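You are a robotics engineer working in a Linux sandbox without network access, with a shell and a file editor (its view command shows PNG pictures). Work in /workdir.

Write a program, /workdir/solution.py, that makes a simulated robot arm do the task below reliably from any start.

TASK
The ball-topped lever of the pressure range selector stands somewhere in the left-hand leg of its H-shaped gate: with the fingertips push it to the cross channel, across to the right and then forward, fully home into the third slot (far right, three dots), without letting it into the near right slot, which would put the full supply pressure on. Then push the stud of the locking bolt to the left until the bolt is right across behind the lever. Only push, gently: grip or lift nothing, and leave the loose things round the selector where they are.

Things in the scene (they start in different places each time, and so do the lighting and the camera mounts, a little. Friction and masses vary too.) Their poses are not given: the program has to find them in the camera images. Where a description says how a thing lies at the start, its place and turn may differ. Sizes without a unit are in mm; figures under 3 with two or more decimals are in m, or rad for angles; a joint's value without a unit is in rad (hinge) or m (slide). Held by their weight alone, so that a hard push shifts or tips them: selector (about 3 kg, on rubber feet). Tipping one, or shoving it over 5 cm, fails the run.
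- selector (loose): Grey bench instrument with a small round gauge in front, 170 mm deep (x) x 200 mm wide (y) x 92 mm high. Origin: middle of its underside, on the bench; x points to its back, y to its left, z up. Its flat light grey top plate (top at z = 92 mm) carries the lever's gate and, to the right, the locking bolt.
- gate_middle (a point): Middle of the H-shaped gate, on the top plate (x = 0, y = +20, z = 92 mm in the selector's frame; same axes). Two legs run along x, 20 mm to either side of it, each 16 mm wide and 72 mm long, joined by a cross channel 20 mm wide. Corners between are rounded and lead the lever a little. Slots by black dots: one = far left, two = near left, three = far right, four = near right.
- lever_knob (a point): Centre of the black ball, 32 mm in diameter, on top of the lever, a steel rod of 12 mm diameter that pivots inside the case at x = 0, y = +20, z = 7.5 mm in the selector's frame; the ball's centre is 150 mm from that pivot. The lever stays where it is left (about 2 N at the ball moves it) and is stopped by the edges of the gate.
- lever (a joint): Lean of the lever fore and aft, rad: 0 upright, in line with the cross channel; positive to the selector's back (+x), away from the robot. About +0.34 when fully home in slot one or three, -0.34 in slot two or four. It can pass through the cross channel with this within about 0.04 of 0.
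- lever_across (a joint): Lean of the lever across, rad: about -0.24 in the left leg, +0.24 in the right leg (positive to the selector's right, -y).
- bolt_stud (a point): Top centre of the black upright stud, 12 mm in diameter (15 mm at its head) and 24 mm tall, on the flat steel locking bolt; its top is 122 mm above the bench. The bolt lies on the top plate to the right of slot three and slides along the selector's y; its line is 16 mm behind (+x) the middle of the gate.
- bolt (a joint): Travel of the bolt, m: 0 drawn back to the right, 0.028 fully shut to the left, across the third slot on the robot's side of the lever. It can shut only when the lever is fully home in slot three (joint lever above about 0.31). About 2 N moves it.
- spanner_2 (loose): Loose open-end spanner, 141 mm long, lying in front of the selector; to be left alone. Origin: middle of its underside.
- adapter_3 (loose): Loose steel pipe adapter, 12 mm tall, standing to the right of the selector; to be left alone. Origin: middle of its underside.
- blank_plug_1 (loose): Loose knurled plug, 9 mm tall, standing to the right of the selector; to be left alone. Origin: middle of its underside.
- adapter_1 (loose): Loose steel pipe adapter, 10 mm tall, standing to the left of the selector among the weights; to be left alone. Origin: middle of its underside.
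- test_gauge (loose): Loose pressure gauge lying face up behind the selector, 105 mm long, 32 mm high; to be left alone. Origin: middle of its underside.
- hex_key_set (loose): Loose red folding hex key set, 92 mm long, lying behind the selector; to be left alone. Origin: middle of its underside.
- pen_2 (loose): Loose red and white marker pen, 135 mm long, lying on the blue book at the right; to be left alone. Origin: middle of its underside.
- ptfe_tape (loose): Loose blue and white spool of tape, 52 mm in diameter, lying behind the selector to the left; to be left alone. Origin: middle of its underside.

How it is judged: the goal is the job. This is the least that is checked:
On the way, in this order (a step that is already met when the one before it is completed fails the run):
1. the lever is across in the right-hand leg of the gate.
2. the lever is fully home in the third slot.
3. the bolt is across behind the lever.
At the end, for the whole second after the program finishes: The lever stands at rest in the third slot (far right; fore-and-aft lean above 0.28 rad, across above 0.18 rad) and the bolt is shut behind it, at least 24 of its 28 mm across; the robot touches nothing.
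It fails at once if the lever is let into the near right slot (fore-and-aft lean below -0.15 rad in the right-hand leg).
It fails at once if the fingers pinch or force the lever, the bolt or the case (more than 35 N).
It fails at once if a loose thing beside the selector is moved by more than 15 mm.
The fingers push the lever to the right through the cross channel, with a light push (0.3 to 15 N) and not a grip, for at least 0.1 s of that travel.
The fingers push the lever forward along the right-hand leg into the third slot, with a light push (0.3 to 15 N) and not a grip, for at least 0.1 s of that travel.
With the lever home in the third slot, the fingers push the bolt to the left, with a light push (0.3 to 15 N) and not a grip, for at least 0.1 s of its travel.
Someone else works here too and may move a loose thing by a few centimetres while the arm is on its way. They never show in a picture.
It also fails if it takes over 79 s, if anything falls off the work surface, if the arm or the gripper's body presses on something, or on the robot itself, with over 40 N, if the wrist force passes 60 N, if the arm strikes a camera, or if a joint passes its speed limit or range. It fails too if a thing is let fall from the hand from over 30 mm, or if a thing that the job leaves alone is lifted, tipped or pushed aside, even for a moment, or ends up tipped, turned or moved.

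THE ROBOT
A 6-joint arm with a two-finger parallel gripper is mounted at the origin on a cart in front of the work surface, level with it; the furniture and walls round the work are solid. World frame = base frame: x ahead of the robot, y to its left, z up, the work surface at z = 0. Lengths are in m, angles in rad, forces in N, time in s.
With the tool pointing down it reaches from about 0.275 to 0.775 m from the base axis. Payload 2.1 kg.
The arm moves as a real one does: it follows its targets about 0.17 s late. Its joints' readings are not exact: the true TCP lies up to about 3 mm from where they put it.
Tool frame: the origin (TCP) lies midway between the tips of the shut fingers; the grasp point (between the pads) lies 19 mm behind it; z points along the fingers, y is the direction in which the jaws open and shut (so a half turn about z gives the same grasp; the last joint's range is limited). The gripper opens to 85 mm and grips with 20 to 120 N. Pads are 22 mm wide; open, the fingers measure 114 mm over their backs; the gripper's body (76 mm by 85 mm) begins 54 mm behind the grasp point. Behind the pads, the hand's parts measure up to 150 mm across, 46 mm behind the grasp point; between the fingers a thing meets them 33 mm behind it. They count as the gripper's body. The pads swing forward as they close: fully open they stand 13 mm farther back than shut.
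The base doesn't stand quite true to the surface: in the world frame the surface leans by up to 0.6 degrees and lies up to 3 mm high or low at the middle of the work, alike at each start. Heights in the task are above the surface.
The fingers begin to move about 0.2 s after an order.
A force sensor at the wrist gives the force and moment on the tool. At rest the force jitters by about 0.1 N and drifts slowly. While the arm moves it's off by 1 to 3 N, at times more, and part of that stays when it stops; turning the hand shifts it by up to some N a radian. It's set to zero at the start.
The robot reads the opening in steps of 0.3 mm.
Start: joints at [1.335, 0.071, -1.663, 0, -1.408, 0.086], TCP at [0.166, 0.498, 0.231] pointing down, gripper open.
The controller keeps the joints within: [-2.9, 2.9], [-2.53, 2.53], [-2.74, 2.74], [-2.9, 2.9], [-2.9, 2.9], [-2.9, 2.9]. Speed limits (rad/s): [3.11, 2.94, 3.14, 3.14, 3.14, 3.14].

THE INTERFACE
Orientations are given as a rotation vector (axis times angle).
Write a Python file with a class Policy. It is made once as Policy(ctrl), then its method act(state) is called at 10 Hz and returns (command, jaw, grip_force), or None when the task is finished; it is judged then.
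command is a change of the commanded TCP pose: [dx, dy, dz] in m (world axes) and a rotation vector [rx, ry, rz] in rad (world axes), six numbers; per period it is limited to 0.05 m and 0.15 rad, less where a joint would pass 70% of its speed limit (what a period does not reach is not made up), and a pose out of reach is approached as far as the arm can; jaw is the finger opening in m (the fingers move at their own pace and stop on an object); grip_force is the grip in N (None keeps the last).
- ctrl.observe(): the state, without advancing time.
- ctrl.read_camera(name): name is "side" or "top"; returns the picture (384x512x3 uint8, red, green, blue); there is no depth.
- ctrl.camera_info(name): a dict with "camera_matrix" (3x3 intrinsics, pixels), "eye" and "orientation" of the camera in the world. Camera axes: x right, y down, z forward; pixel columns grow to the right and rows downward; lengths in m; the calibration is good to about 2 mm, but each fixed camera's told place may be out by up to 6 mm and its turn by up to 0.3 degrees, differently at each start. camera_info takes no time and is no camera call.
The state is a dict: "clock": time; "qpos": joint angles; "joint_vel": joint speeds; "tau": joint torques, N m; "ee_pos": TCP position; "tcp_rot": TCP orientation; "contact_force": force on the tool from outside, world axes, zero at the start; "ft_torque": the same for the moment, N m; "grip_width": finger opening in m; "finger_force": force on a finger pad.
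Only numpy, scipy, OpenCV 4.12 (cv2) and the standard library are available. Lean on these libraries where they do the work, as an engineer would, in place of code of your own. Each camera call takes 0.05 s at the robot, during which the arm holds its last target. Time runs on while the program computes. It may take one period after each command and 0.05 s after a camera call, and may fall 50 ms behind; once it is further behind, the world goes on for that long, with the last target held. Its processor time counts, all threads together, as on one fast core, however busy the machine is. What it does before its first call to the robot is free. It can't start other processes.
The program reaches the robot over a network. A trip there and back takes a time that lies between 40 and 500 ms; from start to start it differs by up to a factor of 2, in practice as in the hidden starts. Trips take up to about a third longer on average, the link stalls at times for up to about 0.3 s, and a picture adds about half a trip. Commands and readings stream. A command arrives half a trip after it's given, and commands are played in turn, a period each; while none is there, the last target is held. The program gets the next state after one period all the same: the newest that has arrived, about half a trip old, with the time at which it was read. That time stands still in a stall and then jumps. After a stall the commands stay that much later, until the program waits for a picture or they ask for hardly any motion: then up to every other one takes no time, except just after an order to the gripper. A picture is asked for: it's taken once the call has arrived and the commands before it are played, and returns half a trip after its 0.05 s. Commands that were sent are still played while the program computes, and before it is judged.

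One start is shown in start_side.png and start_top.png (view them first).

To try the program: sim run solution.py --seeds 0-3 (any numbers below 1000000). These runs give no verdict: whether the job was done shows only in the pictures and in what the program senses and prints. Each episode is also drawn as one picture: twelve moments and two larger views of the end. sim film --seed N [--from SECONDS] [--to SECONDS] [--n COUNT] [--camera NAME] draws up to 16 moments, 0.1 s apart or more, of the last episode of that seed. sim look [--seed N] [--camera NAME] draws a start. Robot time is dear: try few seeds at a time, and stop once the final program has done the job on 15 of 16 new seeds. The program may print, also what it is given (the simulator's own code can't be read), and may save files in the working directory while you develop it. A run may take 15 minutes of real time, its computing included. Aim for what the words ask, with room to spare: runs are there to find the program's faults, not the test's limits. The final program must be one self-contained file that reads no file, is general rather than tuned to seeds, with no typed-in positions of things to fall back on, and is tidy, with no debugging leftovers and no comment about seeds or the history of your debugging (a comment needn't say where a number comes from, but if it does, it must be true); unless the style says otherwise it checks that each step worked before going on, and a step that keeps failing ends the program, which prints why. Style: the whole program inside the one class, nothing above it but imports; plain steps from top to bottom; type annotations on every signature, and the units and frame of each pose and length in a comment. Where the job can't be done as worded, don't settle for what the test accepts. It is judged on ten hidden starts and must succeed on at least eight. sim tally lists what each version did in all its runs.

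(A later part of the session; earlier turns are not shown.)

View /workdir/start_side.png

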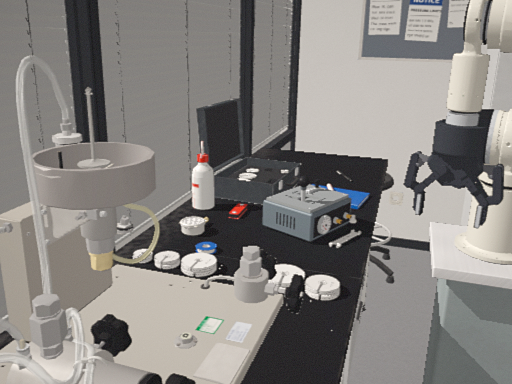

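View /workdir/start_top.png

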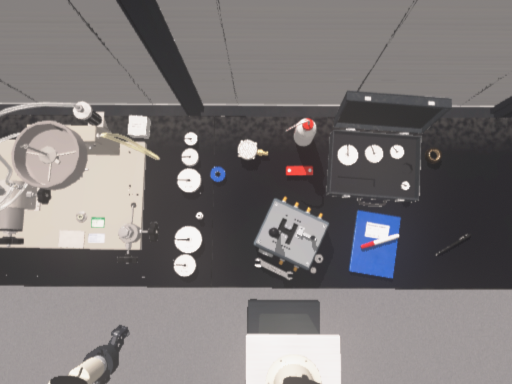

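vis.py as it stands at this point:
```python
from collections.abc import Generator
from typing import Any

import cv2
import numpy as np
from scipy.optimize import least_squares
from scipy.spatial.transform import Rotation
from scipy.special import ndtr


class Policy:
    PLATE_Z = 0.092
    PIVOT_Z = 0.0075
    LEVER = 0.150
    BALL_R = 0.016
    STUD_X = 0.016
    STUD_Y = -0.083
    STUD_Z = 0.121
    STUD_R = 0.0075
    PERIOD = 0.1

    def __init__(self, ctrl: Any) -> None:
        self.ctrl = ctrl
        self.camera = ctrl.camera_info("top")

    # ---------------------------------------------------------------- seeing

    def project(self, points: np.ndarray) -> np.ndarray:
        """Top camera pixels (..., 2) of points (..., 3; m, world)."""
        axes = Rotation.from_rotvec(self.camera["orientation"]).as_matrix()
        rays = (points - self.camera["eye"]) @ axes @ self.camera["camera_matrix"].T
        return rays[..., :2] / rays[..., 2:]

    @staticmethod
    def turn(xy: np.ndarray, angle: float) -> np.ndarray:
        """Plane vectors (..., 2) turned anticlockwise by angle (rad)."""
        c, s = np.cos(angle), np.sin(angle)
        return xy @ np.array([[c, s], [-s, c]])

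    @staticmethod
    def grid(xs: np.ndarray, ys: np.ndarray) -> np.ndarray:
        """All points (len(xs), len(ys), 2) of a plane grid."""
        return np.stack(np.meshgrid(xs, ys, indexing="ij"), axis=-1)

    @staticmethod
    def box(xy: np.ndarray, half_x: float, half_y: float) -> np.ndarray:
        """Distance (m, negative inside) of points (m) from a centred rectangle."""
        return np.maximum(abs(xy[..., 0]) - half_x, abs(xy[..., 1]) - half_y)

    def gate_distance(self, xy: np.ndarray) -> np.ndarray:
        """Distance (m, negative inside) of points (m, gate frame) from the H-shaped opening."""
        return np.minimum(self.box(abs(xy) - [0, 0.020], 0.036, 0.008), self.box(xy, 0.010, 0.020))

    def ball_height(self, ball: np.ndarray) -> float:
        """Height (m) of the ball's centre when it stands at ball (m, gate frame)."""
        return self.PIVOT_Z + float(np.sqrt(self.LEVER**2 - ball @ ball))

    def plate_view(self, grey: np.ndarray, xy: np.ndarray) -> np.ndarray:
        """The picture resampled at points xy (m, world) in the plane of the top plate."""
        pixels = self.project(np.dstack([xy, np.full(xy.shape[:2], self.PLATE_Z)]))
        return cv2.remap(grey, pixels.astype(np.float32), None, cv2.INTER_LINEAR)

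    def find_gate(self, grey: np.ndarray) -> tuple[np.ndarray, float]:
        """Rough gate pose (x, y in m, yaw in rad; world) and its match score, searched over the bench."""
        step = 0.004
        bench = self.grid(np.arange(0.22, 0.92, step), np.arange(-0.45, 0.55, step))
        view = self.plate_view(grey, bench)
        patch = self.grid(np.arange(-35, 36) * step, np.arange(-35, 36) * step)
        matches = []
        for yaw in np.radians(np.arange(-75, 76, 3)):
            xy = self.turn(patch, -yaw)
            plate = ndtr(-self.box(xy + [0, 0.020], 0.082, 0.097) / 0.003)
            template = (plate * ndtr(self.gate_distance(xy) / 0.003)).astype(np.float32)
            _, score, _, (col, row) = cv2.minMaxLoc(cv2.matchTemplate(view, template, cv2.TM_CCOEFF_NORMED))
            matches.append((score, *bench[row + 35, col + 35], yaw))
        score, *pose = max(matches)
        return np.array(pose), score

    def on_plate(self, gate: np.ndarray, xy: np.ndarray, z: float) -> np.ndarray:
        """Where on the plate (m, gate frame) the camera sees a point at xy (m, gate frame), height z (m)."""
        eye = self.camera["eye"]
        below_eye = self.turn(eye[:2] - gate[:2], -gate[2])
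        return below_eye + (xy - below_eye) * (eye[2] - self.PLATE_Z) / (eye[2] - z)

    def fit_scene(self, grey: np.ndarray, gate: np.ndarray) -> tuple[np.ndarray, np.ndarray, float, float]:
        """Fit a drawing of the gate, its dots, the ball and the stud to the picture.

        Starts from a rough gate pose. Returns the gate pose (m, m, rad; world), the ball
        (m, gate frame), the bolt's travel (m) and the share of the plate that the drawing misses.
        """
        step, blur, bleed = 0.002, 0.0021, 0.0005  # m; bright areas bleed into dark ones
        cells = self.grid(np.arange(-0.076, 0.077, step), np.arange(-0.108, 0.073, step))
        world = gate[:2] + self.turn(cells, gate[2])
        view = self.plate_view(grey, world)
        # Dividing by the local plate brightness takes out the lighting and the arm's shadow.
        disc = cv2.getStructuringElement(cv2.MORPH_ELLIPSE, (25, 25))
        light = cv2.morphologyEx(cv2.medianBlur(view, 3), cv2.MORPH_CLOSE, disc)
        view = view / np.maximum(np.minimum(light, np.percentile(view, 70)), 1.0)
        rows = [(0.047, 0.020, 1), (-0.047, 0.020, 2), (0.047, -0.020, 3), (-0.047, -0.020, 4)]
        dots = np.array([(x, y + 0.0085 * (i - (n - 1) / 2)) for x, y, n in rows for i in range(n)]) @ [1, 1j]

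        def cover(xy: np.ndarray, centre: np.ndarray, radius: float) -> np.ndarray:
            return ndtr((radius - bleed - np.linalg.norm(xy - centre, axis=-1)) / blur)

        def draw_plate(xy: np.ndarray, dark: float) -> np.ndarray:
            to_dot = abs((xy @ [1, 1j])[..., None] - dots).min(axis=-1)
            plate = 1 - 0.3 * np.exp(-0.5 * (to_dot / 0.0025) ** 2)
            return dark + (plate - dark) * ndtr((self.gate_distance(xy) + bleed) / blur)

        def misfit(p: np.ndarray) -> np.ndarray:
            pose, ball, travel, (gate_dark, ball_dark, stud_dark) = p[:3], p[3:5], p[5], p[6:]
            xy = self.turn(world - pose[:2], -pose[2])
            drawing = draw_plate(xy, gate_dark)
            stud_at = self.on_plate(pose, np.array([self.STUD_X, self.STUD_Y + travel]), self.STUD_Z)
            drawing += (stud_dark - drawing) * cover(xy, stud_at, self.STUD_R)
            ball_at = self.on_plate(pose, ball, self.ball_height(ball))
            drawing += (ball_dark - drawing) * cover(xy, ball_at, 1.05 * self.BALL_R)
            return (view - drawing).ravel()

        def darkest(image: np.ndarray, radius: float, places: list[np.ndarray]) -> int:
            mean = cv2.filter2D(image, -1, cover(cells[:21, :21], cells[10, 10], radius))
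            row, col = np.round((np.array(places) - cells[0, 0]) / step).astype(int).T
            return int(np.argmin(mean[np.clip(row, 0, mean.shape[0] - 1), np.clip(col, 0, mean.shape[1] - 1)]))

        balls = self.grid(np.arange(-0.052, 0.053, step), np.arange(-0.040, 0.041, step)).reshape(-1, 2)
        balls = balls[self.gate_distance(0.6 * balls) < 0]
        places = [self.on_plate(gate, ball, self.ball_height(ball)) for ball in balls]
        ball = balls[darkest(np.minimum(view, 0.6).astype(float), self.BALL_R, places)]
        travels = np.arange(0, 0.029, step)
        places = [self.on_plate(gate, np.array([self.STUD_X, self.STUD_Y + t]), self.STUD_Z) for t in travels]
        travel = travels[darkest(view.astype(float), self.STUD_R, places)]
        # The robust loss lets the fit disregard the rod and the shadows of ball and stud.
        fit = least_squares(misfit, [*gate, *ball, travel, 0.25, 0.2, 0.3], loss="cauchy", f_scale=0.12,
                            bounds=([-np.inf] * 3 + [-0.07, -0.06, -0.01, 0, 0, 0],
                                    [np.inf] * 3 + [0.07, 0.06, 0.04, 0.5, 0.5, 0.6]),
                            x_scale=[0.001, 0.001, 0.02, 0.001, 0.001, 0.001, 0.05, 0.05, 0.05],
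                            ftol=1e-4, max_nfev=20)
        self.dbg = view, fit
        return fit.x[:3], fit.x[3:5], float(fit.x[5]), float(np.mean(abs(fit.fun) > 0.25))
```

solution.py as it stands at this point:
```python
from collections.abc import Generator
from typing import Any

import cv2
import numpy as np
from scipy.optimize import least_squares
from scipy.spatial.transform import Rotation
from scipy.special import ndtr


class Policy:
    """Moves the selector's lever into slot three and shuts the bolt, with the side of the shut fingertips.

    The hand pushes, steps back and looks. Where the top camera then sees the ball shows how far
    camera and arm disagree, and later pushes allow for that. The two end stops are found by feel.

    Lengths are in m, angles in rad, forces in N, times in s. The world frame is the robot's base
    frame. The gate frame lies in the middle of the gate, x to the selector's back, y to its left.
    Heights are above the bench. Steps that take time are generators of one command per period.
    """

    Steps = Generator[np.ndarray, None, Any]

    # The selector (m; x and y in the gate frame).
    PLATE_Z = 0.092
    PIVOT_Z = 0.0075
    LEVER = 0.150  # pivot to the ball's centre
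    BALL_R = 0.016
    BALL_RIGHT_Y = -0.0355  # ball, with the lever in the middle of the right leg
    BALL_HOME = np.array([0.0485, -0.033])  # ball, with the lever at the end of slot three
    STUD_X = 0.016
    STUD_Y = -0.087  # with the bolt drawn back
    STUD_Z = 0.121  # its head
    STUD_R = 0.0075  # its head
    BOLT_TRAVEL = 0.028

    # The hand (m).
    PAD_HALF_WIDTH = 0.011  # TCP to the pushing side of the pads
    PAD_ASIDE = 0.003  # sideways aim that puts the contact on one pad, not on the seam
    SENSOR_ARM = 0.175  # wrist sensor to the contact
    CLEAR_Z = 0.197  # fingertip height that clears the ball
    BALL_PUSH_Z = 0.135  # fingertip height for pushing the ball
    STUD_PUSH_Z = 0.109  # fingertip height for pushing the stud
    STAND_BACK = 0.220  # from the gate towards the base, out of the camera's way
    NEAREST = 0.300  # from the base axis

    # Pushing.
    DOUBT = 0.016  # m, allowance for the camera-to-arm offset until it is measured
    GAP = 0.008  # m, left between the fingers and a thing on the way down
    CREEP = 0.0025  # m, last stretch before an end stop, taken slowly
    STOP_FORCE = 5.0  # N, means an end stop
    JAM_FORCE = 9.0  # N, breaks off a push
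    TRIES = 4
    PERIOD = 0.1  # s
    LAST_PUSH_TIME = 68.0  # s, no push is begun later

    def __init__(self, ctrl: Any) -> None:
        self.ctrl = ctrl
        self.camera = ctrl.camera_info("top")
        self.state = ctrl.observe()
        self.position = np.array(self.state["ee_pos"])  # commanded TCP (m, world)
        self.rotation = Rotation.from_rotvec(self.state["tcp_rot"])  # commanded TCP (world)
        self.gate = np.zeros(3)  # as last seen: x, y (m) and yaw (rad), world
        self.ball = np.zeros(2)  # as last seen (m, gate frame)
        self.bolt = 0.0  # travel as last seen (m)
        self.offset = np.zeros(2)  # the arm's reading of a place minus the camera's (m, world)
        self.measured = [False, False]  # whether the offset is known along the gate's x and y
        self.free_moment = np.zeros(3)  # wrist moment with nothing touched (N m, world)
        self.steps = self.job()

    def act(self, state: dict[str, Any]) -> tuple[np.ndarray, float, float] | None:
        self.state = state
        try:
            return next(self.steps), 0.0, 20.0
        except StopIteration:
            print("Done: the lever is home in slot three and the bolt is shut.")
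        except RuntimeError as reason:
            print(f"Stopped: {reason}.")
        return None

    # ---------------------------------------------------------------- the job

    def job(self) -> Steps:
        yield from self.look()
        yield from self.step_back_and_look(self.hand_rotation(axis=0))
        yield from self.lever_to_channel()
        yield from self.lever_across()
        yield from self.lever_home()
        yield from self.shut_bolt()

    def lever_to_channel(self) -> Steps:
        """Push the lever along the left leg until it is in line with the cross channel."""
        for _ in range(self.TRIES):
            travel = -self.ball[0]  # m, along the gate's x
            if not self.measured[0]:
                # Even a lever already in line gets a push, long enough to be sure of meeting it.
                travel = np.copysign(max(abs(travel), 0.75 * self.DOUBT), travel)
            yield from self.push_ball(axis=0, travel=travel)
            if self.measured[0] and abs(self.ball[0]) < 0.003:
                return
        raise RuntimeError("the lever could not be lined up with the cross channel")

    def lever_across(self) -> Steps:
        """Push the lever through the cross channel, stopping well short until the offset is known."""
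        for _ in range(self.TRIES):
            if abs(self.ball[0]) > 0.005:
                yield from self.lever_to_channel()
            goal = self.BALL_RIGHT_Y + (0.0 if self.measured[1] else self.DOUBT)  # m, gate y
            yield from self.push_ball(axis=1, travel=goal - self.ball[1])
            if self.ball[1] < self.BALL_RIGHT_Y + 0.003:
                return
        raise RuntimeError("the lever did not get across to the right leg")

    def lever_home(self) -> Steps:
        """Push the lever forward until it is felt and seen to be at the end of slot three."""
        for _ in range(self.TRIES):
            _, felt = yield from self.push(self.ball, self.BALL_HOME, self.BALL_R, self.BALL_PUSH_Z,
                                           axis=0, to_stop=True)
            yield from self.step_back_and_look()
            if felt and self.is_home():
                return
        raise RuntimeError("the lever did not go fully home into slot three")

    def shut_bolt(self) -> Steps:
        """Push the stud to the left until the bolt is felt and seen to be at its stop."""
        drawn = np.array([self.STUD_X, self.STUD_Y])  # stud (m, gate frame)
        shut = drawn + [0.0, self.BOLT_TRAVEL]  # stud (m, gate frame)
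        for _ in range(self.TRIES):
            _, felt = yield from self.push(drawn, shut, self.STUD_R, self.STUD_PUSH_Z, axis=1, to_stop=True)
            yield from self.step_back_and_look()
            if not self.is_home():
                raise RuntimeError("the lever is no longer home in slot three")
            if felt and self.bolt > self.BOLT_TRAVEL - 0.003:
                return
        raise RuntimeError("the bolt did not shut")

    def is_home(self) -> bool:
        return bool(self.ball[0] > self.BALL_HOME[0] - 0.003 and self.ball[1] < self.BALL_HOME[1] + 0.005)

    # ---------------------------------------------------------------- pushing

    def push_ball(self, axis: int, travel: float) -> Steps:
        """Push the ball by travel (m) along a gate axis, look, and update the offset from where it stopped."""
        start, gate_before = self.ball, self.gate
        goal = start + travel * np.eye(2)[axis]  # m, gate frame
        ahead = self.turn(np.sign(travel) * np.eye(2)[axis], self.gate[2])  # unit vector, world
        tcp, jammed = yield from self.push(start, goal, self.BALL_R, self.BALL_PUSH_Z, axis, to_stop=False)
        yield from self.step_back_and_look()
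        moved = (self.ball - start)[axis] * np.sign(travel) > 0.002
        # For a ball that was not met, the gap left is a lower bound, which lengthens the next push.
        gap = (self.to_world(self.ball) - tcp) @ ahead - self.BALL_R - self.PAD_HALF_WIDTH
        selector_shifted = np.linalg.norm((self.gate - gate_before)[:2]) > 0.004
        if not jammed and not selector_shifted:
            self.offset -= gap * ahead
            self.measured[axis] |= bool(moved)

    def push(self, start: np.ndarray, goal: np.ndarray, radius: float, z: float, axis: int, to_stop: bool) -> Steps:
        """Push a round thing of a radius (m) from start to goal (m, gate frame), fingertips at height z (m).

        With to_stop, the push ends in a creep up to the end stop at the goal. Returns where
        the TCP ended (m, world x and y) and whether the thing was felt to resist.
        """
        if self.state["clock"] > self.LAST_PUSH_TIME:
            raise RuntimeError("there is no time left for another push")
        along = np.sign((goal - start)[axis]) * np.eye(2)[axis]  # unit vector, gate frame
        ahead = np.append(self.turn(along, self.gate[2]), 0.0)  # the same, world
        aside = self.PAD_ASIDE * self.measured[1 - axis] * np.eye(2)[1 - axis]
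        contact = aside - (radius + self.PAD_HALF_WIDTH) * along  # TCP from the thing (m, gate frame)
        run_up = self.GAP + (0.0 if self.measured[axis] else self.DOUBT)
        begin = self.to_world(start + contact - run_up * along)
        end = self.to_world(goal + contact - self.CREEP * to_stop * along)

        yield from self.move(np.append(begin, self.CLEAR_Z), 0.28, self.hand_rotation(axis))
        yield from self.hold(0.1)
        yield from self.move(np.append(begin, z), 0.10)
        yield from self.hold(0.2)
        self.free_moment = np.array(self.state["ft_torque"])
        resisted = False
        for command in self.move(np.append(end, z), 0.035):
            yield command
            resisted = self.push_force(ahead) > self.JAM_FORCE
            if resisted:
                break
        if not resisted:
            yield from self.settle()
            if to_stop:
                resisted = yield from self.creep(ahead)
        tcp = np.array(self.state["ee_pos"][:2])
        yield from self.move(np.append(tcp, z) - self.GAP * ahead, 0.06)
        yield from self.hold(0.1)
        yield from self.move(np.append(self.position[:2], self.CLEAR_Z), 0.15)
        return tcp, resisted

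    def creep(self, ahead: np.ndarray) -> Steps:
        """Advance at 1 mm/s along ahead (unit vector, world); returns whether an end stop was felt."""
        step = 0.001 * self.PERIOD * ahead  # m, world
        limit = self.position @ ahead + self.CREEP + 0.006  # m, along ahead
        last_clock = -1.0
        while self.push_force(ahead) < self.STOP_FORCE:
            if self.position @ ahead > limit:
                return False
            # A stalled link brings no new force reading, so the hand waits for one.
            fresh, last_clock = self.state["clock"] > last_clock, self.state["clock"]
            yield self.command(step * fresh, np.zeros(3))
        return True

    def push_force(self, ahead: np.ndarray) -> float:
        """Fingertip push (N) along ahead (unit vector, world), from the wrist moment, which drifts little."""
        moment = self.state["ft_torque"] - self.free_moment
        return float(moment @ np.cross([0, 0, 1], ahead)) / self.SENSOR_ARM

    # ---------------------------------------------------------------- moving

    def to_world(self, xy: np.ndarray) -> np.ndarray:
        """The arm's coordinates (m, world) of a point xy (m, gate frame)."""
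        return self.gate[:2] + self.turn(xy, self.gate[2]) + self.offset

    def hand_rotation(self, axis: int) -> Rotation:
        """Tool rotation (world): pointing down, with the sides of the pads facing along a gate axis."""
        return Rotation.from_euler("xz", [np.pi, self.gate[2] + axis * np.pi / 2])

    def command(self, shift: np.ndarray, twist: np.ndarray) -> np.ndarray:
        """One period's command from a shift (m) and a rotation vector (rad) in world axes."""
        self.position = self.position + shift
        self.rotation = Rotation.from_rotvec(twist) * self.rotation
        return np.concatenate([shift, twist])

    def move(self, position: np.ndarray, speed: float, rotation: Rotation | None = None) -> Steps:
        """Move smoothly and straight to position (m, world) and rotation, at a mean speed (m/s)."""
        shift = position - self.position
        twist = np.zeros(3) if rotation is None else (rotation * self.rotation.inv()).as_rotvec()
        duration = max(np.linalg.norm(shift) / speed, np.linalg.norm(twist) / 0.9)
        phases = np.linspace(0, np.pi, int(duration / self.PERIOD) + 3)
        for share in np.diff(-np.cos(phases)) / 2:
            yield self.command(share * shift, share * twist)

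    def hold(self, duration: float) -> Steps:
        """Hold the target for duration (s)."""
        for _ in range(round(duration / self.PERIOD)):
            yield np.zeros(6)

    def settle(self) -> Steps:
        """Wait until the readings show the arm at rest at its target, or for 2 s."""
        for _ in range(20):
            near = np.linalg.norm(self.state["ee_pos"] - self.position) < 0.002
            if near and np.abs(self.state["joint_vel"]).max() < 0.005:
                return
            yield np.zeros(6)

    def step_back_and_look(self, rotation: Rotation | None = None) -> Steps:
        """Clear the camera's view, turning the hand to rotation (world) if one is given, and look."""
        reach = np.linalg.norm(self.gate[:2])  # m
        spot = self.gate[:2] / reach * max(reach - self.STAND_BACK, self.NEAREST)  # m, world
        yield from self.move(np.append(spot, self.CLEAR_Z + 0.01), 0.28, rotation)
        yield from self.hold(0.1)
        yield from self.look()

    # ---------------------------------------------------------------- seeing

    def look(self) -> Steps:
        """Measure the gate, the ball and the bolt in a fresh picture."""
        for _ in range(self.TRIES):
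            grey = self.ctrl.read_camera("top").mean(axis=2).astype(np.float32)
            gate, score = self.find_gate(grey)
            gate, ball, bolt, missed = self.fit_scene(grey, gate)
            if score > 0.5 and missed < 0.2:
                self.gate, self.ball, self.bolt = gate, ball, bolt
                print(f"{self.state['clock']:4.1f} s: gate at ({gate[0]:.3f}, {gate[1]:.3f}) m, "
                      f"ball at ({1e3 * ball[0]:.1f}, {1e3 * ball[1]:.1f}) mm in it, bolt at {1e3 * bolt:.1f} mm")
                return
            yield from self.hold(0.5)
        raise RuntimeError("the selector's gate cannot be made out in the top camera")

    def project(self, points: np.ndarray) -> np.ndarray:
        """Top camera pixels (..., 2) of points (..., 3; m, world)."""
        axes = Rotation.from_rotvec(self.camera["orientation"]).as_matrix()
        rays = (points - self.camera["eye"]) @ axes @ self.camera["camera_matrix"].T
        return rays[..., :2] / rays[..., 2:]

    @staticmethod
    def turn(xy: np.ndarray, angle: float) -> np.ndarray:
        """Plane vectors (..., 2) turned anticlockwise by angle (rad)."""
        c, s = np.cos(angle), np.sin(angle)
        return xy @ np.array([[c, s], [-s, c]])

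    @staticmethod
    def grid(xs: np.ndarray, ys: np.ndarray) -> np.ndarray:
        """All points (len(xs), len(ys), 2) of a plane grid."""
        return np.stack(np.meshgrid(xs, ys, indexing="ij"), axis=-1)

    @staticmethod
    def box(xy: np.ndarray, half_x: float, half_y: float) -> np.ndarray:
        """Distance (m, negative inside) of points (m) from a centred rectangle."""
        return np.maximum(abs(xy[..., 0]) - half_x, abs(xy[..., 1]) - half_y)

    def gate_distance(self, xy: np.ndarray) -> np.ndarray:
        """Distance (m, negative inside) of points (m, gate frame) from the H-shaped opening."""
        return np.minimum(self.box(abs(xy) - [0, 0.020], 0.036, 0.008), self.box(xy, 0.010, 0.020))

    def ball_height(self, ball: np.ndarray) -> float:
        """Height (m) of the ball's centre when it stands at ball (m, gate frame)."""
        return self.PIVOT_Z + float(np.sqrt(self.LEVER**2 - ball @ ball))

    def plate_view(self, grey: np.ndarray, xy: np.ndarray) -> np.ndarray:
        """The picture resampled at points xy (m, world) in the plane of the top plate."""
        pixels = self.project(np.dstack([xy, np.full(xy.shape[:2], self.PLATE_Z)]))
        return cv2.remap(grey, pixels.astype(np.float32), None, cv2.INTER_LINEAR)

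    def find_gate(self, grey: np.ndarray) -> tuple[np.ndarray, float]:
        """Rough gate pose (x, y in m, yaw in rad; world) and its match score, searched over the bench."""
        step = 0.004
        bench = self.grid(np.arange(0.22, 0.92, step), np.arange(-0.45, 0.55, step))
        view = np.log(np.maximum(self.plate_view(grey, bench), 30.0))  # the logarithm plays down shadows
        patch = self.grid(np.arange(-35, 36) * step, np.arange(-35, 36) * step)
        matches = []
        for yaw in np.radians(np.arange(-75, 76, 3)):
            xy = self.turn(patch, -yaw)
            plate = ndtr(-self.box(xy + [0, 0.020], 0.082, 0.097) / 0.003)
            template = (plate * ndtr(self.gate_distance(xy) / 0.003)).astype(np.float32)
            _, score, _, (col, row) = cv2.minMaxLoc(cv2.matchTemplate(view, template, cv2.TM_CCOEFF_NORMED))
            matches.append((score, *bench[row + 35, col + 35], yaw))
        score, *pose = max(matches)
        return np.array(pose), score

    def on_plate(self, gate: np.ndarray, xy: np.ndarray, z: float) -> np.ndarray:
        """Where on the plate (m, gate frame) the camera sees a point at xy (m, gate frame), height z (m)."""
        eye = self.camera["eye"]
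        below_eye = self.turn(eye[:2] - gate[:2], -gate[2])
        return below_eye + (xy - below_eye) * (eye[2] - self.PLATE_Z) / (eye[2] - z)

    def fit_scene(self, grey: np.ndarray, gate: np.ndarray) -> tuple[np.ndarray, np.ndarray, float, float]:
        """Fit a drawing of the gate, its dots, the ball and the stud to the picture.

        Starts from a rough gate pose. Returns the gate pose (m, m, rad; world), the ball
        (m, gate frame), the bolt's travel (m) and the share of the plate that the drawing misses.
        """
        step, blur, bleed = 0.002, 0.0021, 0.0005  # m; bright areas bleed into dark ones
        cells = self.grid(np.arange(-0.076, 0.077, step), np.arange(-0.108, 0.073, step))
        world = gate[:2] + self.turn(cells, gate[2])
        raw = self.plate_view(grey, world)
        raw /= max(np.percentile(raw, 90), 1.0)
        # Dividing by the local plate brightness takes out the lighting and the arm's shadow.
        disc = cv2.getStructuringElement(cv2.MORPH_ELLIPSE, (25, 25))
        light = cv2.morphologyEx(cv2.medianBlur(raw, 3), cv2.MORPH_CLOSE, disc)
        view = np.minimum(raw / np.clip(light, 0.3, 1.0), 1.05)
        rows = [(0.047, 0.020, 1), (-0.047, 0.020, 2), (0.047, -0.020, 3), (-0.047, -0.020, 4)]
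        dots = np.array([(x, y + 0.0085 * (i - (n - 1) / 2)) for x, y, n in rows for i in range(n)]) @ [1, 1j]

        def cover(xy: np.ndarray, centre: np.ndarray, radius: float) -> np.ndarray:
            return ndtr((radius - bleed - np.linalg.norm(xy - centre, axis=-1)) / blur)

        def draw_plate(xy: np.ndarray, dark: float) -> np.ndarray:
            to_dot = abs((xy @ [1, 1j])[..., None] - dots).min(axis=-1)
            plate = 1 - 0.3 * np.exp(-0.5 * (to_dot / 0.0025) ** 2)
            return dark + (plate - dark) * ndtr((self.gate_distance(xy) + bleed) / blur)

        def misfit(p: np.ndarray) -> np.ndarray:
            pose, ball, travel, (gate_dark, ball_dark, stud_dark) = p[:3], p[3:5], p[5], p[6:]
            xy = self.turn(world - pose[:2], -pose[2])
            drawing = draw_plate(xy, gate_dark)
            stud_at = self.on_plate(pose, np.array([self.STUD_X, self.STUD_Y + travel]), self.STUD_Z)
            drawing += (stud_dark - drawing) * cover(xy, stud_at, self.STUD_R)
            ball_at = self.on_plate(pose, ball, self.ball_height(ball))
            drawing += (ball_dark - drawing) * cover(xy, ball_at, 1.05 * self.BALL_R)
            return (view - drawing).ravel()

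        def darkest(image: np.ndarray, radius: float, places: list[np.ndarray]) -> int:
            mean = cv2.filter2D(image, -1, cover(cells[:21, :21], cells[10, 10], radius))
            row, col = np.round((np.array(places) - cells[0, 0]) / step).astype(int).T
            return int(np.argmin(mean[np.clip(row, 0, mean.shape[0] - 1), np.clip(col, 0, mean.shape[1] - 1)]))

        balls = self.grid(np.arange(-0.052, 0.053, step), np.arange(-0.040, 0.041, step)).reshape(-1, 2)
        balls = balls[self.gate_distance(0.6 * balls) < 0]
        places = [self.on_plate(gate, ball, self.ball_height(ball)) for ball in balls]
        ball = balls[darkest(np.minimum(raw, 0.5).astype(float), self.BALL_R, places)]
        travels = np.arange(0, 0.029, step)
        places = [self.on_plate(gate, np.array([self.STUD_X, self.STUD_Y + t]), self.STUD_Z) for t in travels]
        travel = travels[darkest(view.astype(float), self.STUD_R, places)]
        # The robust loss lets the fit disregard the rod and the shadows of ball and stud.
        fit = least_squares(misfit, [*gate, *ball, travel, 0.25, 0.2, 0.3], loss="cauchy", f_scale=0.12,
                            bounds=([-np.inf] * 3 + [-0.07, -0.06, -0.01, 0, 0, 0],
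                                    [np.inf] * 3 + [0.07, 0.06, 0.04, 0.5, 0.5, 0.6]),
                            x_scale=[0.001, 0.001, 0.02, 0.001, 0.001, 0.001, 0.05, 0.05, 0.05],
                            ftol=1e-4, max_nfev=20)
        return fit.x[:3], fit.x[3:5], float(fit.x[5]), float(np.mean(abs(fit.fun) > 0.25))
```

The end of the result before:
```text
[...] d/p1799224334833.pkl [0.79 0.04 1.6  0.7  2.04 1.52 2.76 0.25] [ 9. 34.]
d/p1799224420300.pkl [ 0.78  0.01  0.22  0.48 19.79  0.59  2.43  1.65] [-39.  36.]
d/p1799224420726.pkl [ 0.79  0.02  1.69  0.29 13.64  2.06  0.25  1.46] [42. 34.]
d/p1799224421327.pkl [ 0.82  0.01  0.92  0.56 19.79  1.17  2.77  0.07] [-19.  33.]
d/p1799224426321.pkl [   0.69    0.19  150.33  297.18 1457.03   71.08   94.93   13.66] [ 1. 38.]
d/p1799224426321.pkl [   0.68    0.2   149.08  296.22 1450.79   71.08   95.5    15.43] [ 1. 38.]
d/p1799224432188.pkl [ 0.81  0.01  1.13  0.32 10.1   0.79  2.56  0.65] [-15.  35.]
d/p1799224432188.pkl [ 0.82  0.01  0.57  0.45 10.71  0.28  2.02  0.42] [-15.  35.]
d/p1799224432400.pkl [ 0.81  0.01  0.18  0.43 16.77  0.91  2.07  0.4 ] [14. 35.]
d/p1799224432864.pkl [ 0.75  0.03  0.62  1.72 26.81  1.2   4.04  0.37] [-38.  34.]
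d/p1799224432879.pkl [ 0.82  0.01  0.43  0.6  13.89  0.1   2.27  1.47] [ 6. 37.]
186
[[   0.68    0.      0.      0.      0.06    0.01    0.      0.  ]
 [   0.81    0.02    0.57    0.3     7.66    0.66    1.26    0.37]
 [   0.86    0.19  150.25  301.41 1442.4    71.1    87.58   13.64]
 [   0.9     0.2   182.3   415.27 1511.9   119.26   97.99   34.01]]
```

```bash
cd /workdir; python - <<'E'
s=open('solution.py').read()
def r(a,b):
    global s
    assert a in s,a
    s=s.replace(a,b)
r("""        patch = self.grid(np.arange(-35""","""        marks = cv2.morphologyEx(view, cv2.MORPH_BLACKHAT, np.ones((9, 9), np.uint8))  # narrow dark things
        patch = self.grid(np.arange(-35""")
r("""            template = (plate * ndtr(self.gate_distance(xy) / 0.003)).astype(np.float32)
            _, score, _, (col, row) = cv2.minMaxLoc(cv2.matchTemplate(view, template, cv2.TM_CCOEFF_NORMED))
""","""            opening = ndtr(-self.gate_distance(xy) / 0.003)
            case_match = cv2.matchTemplate(view, np.float32(plate - opening), cv2.TM_CCOEFF_NORMED)
            gate_match = cv2.matchTemplate(marks, np.float32(opening), cv2.TM_CCOEFF_NORMED)
            _, score, _, (col, row) = cv2.minMaxLoc((case_match + gate_match) / 2)
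""")
r("""        raw = self.plate_view(grey, world)
        raw /= max(np.percentile(raw, 90), 1.0)
        # Dividing by the local plate brightness takes out the lighting and the arm's shadow.
""","""        view = self.plate_view(grey, world)
        view = np.minimum(view / max(np.percentile(view, 90), 1.0), 1.05)
        # The plate's local brightness, which follows the arm's shadow.
""")
r("cv2.medianBlur(raw, 3), cv2.MORPH_CLOSE, disc)","cv2.medianBlur(view, 3), cv2.MORPH_CLOSE, disc)")
r("        view = np.minimum(raw / np.clip(light, 0.3, 1.0), 1.05)\n","")
r("plate = 1 - 0.3 * np.exp(-0.5 * (to_dot / 0.0025) ** 2)","plate = light * (1 - 0.3 * np.exp(-0.5 * (to_dot / 0.0025) ** 2))")
r("""        ball = balls[darkest(np.minimum(raw, 0.5).astype(float),""","""        # Darkness that the gate's opening explains counts for less.
        evidence = np.minimum(view, 0.5) + 0.05 * (self.gate_distance(cells) < 0)
        ball = balls[darkest(evidence,""")
r("darkest(view.astype(float), self.STUD_R","darkest(evidence, self.STUD_R")
r("f_scale=0.12","f_scale=0.10")
r("score > 0.5","score > 0.45")
open('solution.py','w').write(s)
E
OMP_NUM_THREADS=1 python -c "import numpy as np;np.set_printoptions(suppress=True);exec(open('st.py').read())"
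```

```text
d/r787490600_0.pkl [0.55 0.   1.44 0.85 4.68 1.35 3.1  0.63] [ 9. 34.]
d/r787490600_5.pkl [0.52 0.   0.09 0.16 1.05 0.14 0.5  0.13] [ 49. -34.]
d/r787490600_5.pkl [0.54 0.   0.05 0.07 0.46 0.47 0.51 0.26] [ 49. -34.]
d/r787490600_6.pkl [0.53 0.05 0.04 0.02 0.66 0.06 0.06 0.03] [ 49. -34.]
d/r787490832_0.pkl [ 0.49  0.    0.27  0.39 12.82  0.84  1.5   0.28] [-18.  35.]
d/r787490832_0.pkl [ 0.51  0.01  0.62  0.39 18.12  1.52  1.42  0.61] [-18.  35.]
d/r787490832_2.pkl [0.5  0.01 0.23 0.68 7.84 0.29 1.71 0.1 ] [-5. 35.]
d/r787490832_2.pkl [ 0.47  0.02  0.99  1.67 11.04  1.51  3.27  0.46] [-5. 35.]
d/r787490832_3.pkl [0.47 0.   0.23 0.75 6.2  0.09 2.22 0.16] [ 0. 35.]
d/r787490832_3.pkl [0.51 0.   0.3  0.3  1.98 0.05 1.01 0.32] [ 0. 35.]
d/r787490832_6.pkl [0.52 0.   0.34 0.1  3.49 0.47 0.72 0.73] [ 48. -34.]
d/r787490832_6.pkl [0.54 0.01 0.04 0.13 1.65 0.08 0.21 0.43] [ 48. -34.]
d/r787490832_7.pkl [0.54 0.02 0.15 0.13 1.66 0.23 0.05 0.06] [ 48. -34.]
d/r787490832_7.pkl [ 0.5   0.01  0.13  0.12 11.55  0.71  1.15  0.89] [ 48. -34.]
d/r787490929_1.pkl [ 0.5   0.    0.64  0.19 13.42  1.07  0.5   0.39] [28. 33.]
d/r787490929_2.pkl [0.59 0.   0.22 0.25 5.26 0.81 2.25 0.24] [ 5. 34.]
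d/r787490929_3.pkl [0.62 0.01 0.05 0.04 1.82 0.08 2.51 0.01] [ 0. 34.]
d/r787490929_4.pkl [0.6  0.   0.02 0.05 1.36 0.48 2.3  0.07] [ -2. -23.]
d/r787490929_5.pkl [ 0.5   0.03  1.25  0.8  11.85  2.05  3.63 26.25] [ -1. -34.]
d/r787490929_6.pkl [0.48 0.02 0.41 1.18 1.18 0.28 1.17 1.09] [ 48. -34.]
d/r787490929_6.pkl [0.54 0.02 0.12 0.06 3.41 0.27 0.14 0.09] [ 48. -34.]
d/r787490929_7.pkl [0.5  0.   0.02 0.12 0.42 0.64 0.68 0.16] [ 48. -34.]
d/r872546239_0.pkl [0.43 0.01 0.38 0.33 1.3  0.19 1.77 0.83] [ 1. 38.]
d/r872546239_1.pkl [0.45 0.01 0.18 0.11 2.21 0.34 1.59 0.32] [ 1. 38.]
d/r872546239_2.pkl [   0.43    0.09  146.08  304.49 1515.99   56.03   88.15   15.44] [-10.  39.]
d/r872546239_2.pkl [ 0.43  0.    0.99  0.3  13.1   1.47  2.45  0.62] [-10.  39.]
d/r872546239_3.pkl [0.45 0.01 0.8  0.36 6.55 0.81 2.22 0.47] [-0. 39.]
d/r872546239_3.pkl [0.45 0.   0.07 0.4  3.89 0.11 3.04 0.14] [-0. 39.]
d/r872546239_4.pkl [0.52 0.   0.77 0.21 4.75 1.16 1.31 0.02] [ -1. -18.]
d/r872546239_5.pkl [0.43 0.   0.15 0.19 2.87 0.11 2.08 0.11] [ -1. -35.]
d/r872546239_5.pkl [   0.41    0.08    2.83  301.16 1335.95   39.84    6.56    6.41] [ -1. -35.]
d/r872546239_6.pkl [0.52 0.01 0.11 0.05 3.48 0.12 0.03 0.48] [ 49. -34.]
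d/r872546239_7.pkl [   0.41    0.08    2.99  302.24 1339.13   11.32    6.4    21.59] [ 49. -35.]
d/r872546239_7.pkl [0.41 0.02 0.13 0.14 1.89 0.24 0.06 0.77] [ 49. -35.]
d/r872549089_0.pkl [0.5  0.01 1.05 0.98 8.37 0.29 1.96 0.68] [18. 33.]
d/r872549089_1.pkl [0.51 0.01 0.69 0.77 4.03 0.06 1.43 0.61] [18. 33.]
d/r872549089_1.pkl [0.49 0.01 0.85 0.88 4.1  0.09 1.67 0.66] [18. 33.]
d/r872549089_2.pkl [0.46 0.01 0.41 0.5  2.94 0.31 0.49 0.21] [ 8. 33.]
d/r872549089_2.pkl [0.5  0.01 0.15 0.23 6.33 1.08 1.38 0.12] [ 8. 33.]
d/r872549089_3.pkl [ 0.52  0.    0.12  0.5  11.25  0.15  0.42  0.31] [-0. 33.]
d/r872549089_3.pkl [0.5  0.01 0.17 0.52 9.91 0.9  1.57 0.37] [-0. 33.]
d/r872549089_4.pkl [0.51 0.01 0.02 0.18 4.35 2.89 0.71 0.11] [  1. -18.]
d/r872549089_4.pkl [ 0.51  0.01  0.4   0.35 29.21  1.86  1.23  0.81] [  1. -18.]
d/r872549089_5.pkl [0.51 0.   0.36 0.44 3.1  0.25 1.64 0.57] [ -0. -35.]
d/r872549089_6.pkl [ 0.48  0.01  0.33  0.14 28.69  0.63  1.76  0.67] [ 48. -35.]
d/r872549089_6.pkl [   0.45    0.05   39.99  389.07 1667.09   18.16   15.67    2.12] [ 48. -35.]
d/r872549089_7.pkl [ 0.46  0.01  0.25  0.24 25.67  0.82  1.62  0.73] [ 48. -35.]
d/r872549089_7.pkl [ 0.48  0.01  0.41  0.11 10.86  0.82  0.47  0.26] [ 48. -35.]
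d/r872578019_2.pkl [0.57 0.   0.   0.2  2.63 0.23 2.38 0.18] [ 1. 35.]
d/r872578019_5.pkl [0.51 0.   0.2  0.23 1.24 0.04 0.77 0.25] [ 49. -34.]
d/r926813202_2.pkl [0.56 0.02 0.8  0.81 0.05 0.19 2.35 0.88] [-3. 35.]
d/r926813202_4.pkl [0.52 0.   0.19 0.56 2.74 0.35 2.83 0.79] [ -2. -35.]
d/r926813202_5.pkl [ 0.54  0.02  0.26  0.27 18.83  0.25  1.47  1.9 ] [ 48. -35.]
d/r926813202_6.pkl [ 0.54  0.01  0.18  0.25 16.46  0.08  1.61  0.74] [ 48. -35.]
d/r931463245_1.pkl [ 0.49  0.    0.16  0.3  15.94  0.25  1.83  0.19] [-38.  34.]
d/r931463245_1.pkl [ 0.51  0.    0.04  0.25 10.11  0.04  1.46  0.14] [-38.  34.]
d/r931463245_2.pkl [0.54 0.01 0.83 1.04 7.12 0.04 2.83 3.15] [ 4. 34.]
d/r931463245_3.pkl [0.52 0.   0.05 0.33 4.67 0.2  0.09 0.03] [ 1. 34.]
d/r931463245_4.pkl [0.61 0.   0.11 0.01 4.47 2.88 0.18 0.06] [  2. -17.]
d/r931463245_4.pkl [0.58 0.   0.48 0.13 8.36 2.2  0.72 0.11] [  2. -17.]
d/r931463245_6.pkl [0.54 0.   0.39 0.02 7.19 0.49 0.16 0.01] [ 49. -34.]
d/r931463245_6.pkl [0.49 0.   0.4  0.03 2.03 0.39 0.18 0.19] [ 49. -34.]
d/r931463245_7.pkl [0.53 0.   0.02 0.01 5.01 1.06 0.48 0.17] [ 49. -34.]
d/r931463245_7.pkl [ 0.47  0.05  3.16  1.79  4.6   2.13  1.   20.08] [ 49. -34.]
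d/r934525253_0.pkl [ 0.56  0.    0.31  0.45 19.56  1.33  2.19  0.75] [14. 35.]
d/r934525253_1.pkl [ 0.55  0.01  0.55  0.58 17.58  1.35  2.27  0.24] [13. 35.]
d/r934525253_2.pkl [ 0.54  0.01  0.41  0.22 12.91  0.42  1.29  0.6 ] [ 3. 36.]
d/r934525253_5.pkl [ 0.59  0.02  0.5   0.66 30.89  1.96  2.28 22.72] [ -1. -36.]
d/r934525253_6.pkl [0.53 0.01 0.26 0.76 2.33 0.1  0.14 0.19] [ 50. -36.]
d/r934525253_7.pkl [0.54 0.03 0.13 0.15 6.63 0.07 0.24 0.05] [ 50. -36.]
d/r938604097_1.pkl [ 0.6   0.01  0.09  0.34 17.1   0.63  1.74  3.22] [ 6. 37.]
d/r938604097_2.pkl [0.66 0.   0.09 0.12 0.79 0.1  0.04 2.64] [-7. 37.]
d/r938604097_3.pkl [0.57 0.   0.34 0.27 0.61 0.34 2.09 0.48] [-0. 37.]
d/r938604097_5.pkl [0.56 0.   0.07 0.34 3.48 0.02 2.7  0.38] [  1. -35.]
d/r938604097_6.pkl [0.69 0.01 0.08 0.02 1.87 0.15 0.12 3.  ] [ 49. -34.]
d/r938604097_7.pkl [0.53 0.   0.02 0.13 8.22 0.2  0.88 0.83] [ 49. -34.]
d/r938604097_7.pkl [0.67 0.01 0.17 0.02 7.05 0.42 0.38 4.98] [ 49. -34.]
d/p1799224334700.pkl [0.53 0.   0.2  0.03 1.27 0.57 0.64 0.01] [-36.  34.]
d/p1799224334700.pkl [ 0.46  0.02  1.3   0.88 27.58  0.77  3.11  1.89] [-36.  34.]
d/p1799224334751.pkl [ 0.5   0.    0.23  0.39 17.14  0.85  1.79  0.19] [-18.  35.]
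d/p1799224334833.pkl [0.57 0.   1.29 0.43 5.89 1.3  2.27 0.06] [ 9. 34.]
d/p1799224420300.pkl [ 0.53  0.    0.29  0.31 10.77  0.54  1.73  0.46] [-39.  36.]
d/p1799224421327.pkl [ 0.56  0.    0.16  0.88 10.48  0.27  2.87  0.6 ] [-19.  33.]
d/p1799224426321.pkl [0.46 0.01 0.02 0.19 2.29 1.3  2.61 0.63] [ 1. 38.]
d/p1799224426321.pkl [0.44 0.01 1.   0.51 7.64 1.15 1.96 0.86] [ 1. 38.]
d/p1799224426982.pkl [0.5  0.01 1.08 1.01 9.63 0.34 2.08 0.69] [18. 33.]
d/p1799224426982.pkl [ 0.49  0.01  0.4   0.58 10.54  0.1   0.36  0.17] [18. 33.]
d/p1799224432188.pkl [0.56 0.02 1.34 0.38 8.18 0.89 2.74 0.85] [-15.  35.]
d/p1799224432188.pkl [0.58 0.01 0.79 0.52 8.59 0.36 2.2  0.18] [-15.  35.]
d/p1799224432400.pkl [0.6  0.01 0.16 0.29 7.71 2.57 0.36 0.1 ] [14. 35.]
d/p1799224432864.pkl [ 0.51  0.    0.31  0.03 10.14  0.08  1.54  0.46] [-38.  34.]
186
[[   0.41    0.      0.      0.      0.      0.      0.      0.  ]
 [   0.57    0.01    0.16    0.15    3.07    0.31    0.76    0.17]
 [   0.68    0.03    1.28    0.95   19.97    2.03    2.86    2.91]
 [   0.75    0.09  146.08  389.07 1667.09   56.03   88.15   26.25]]
```

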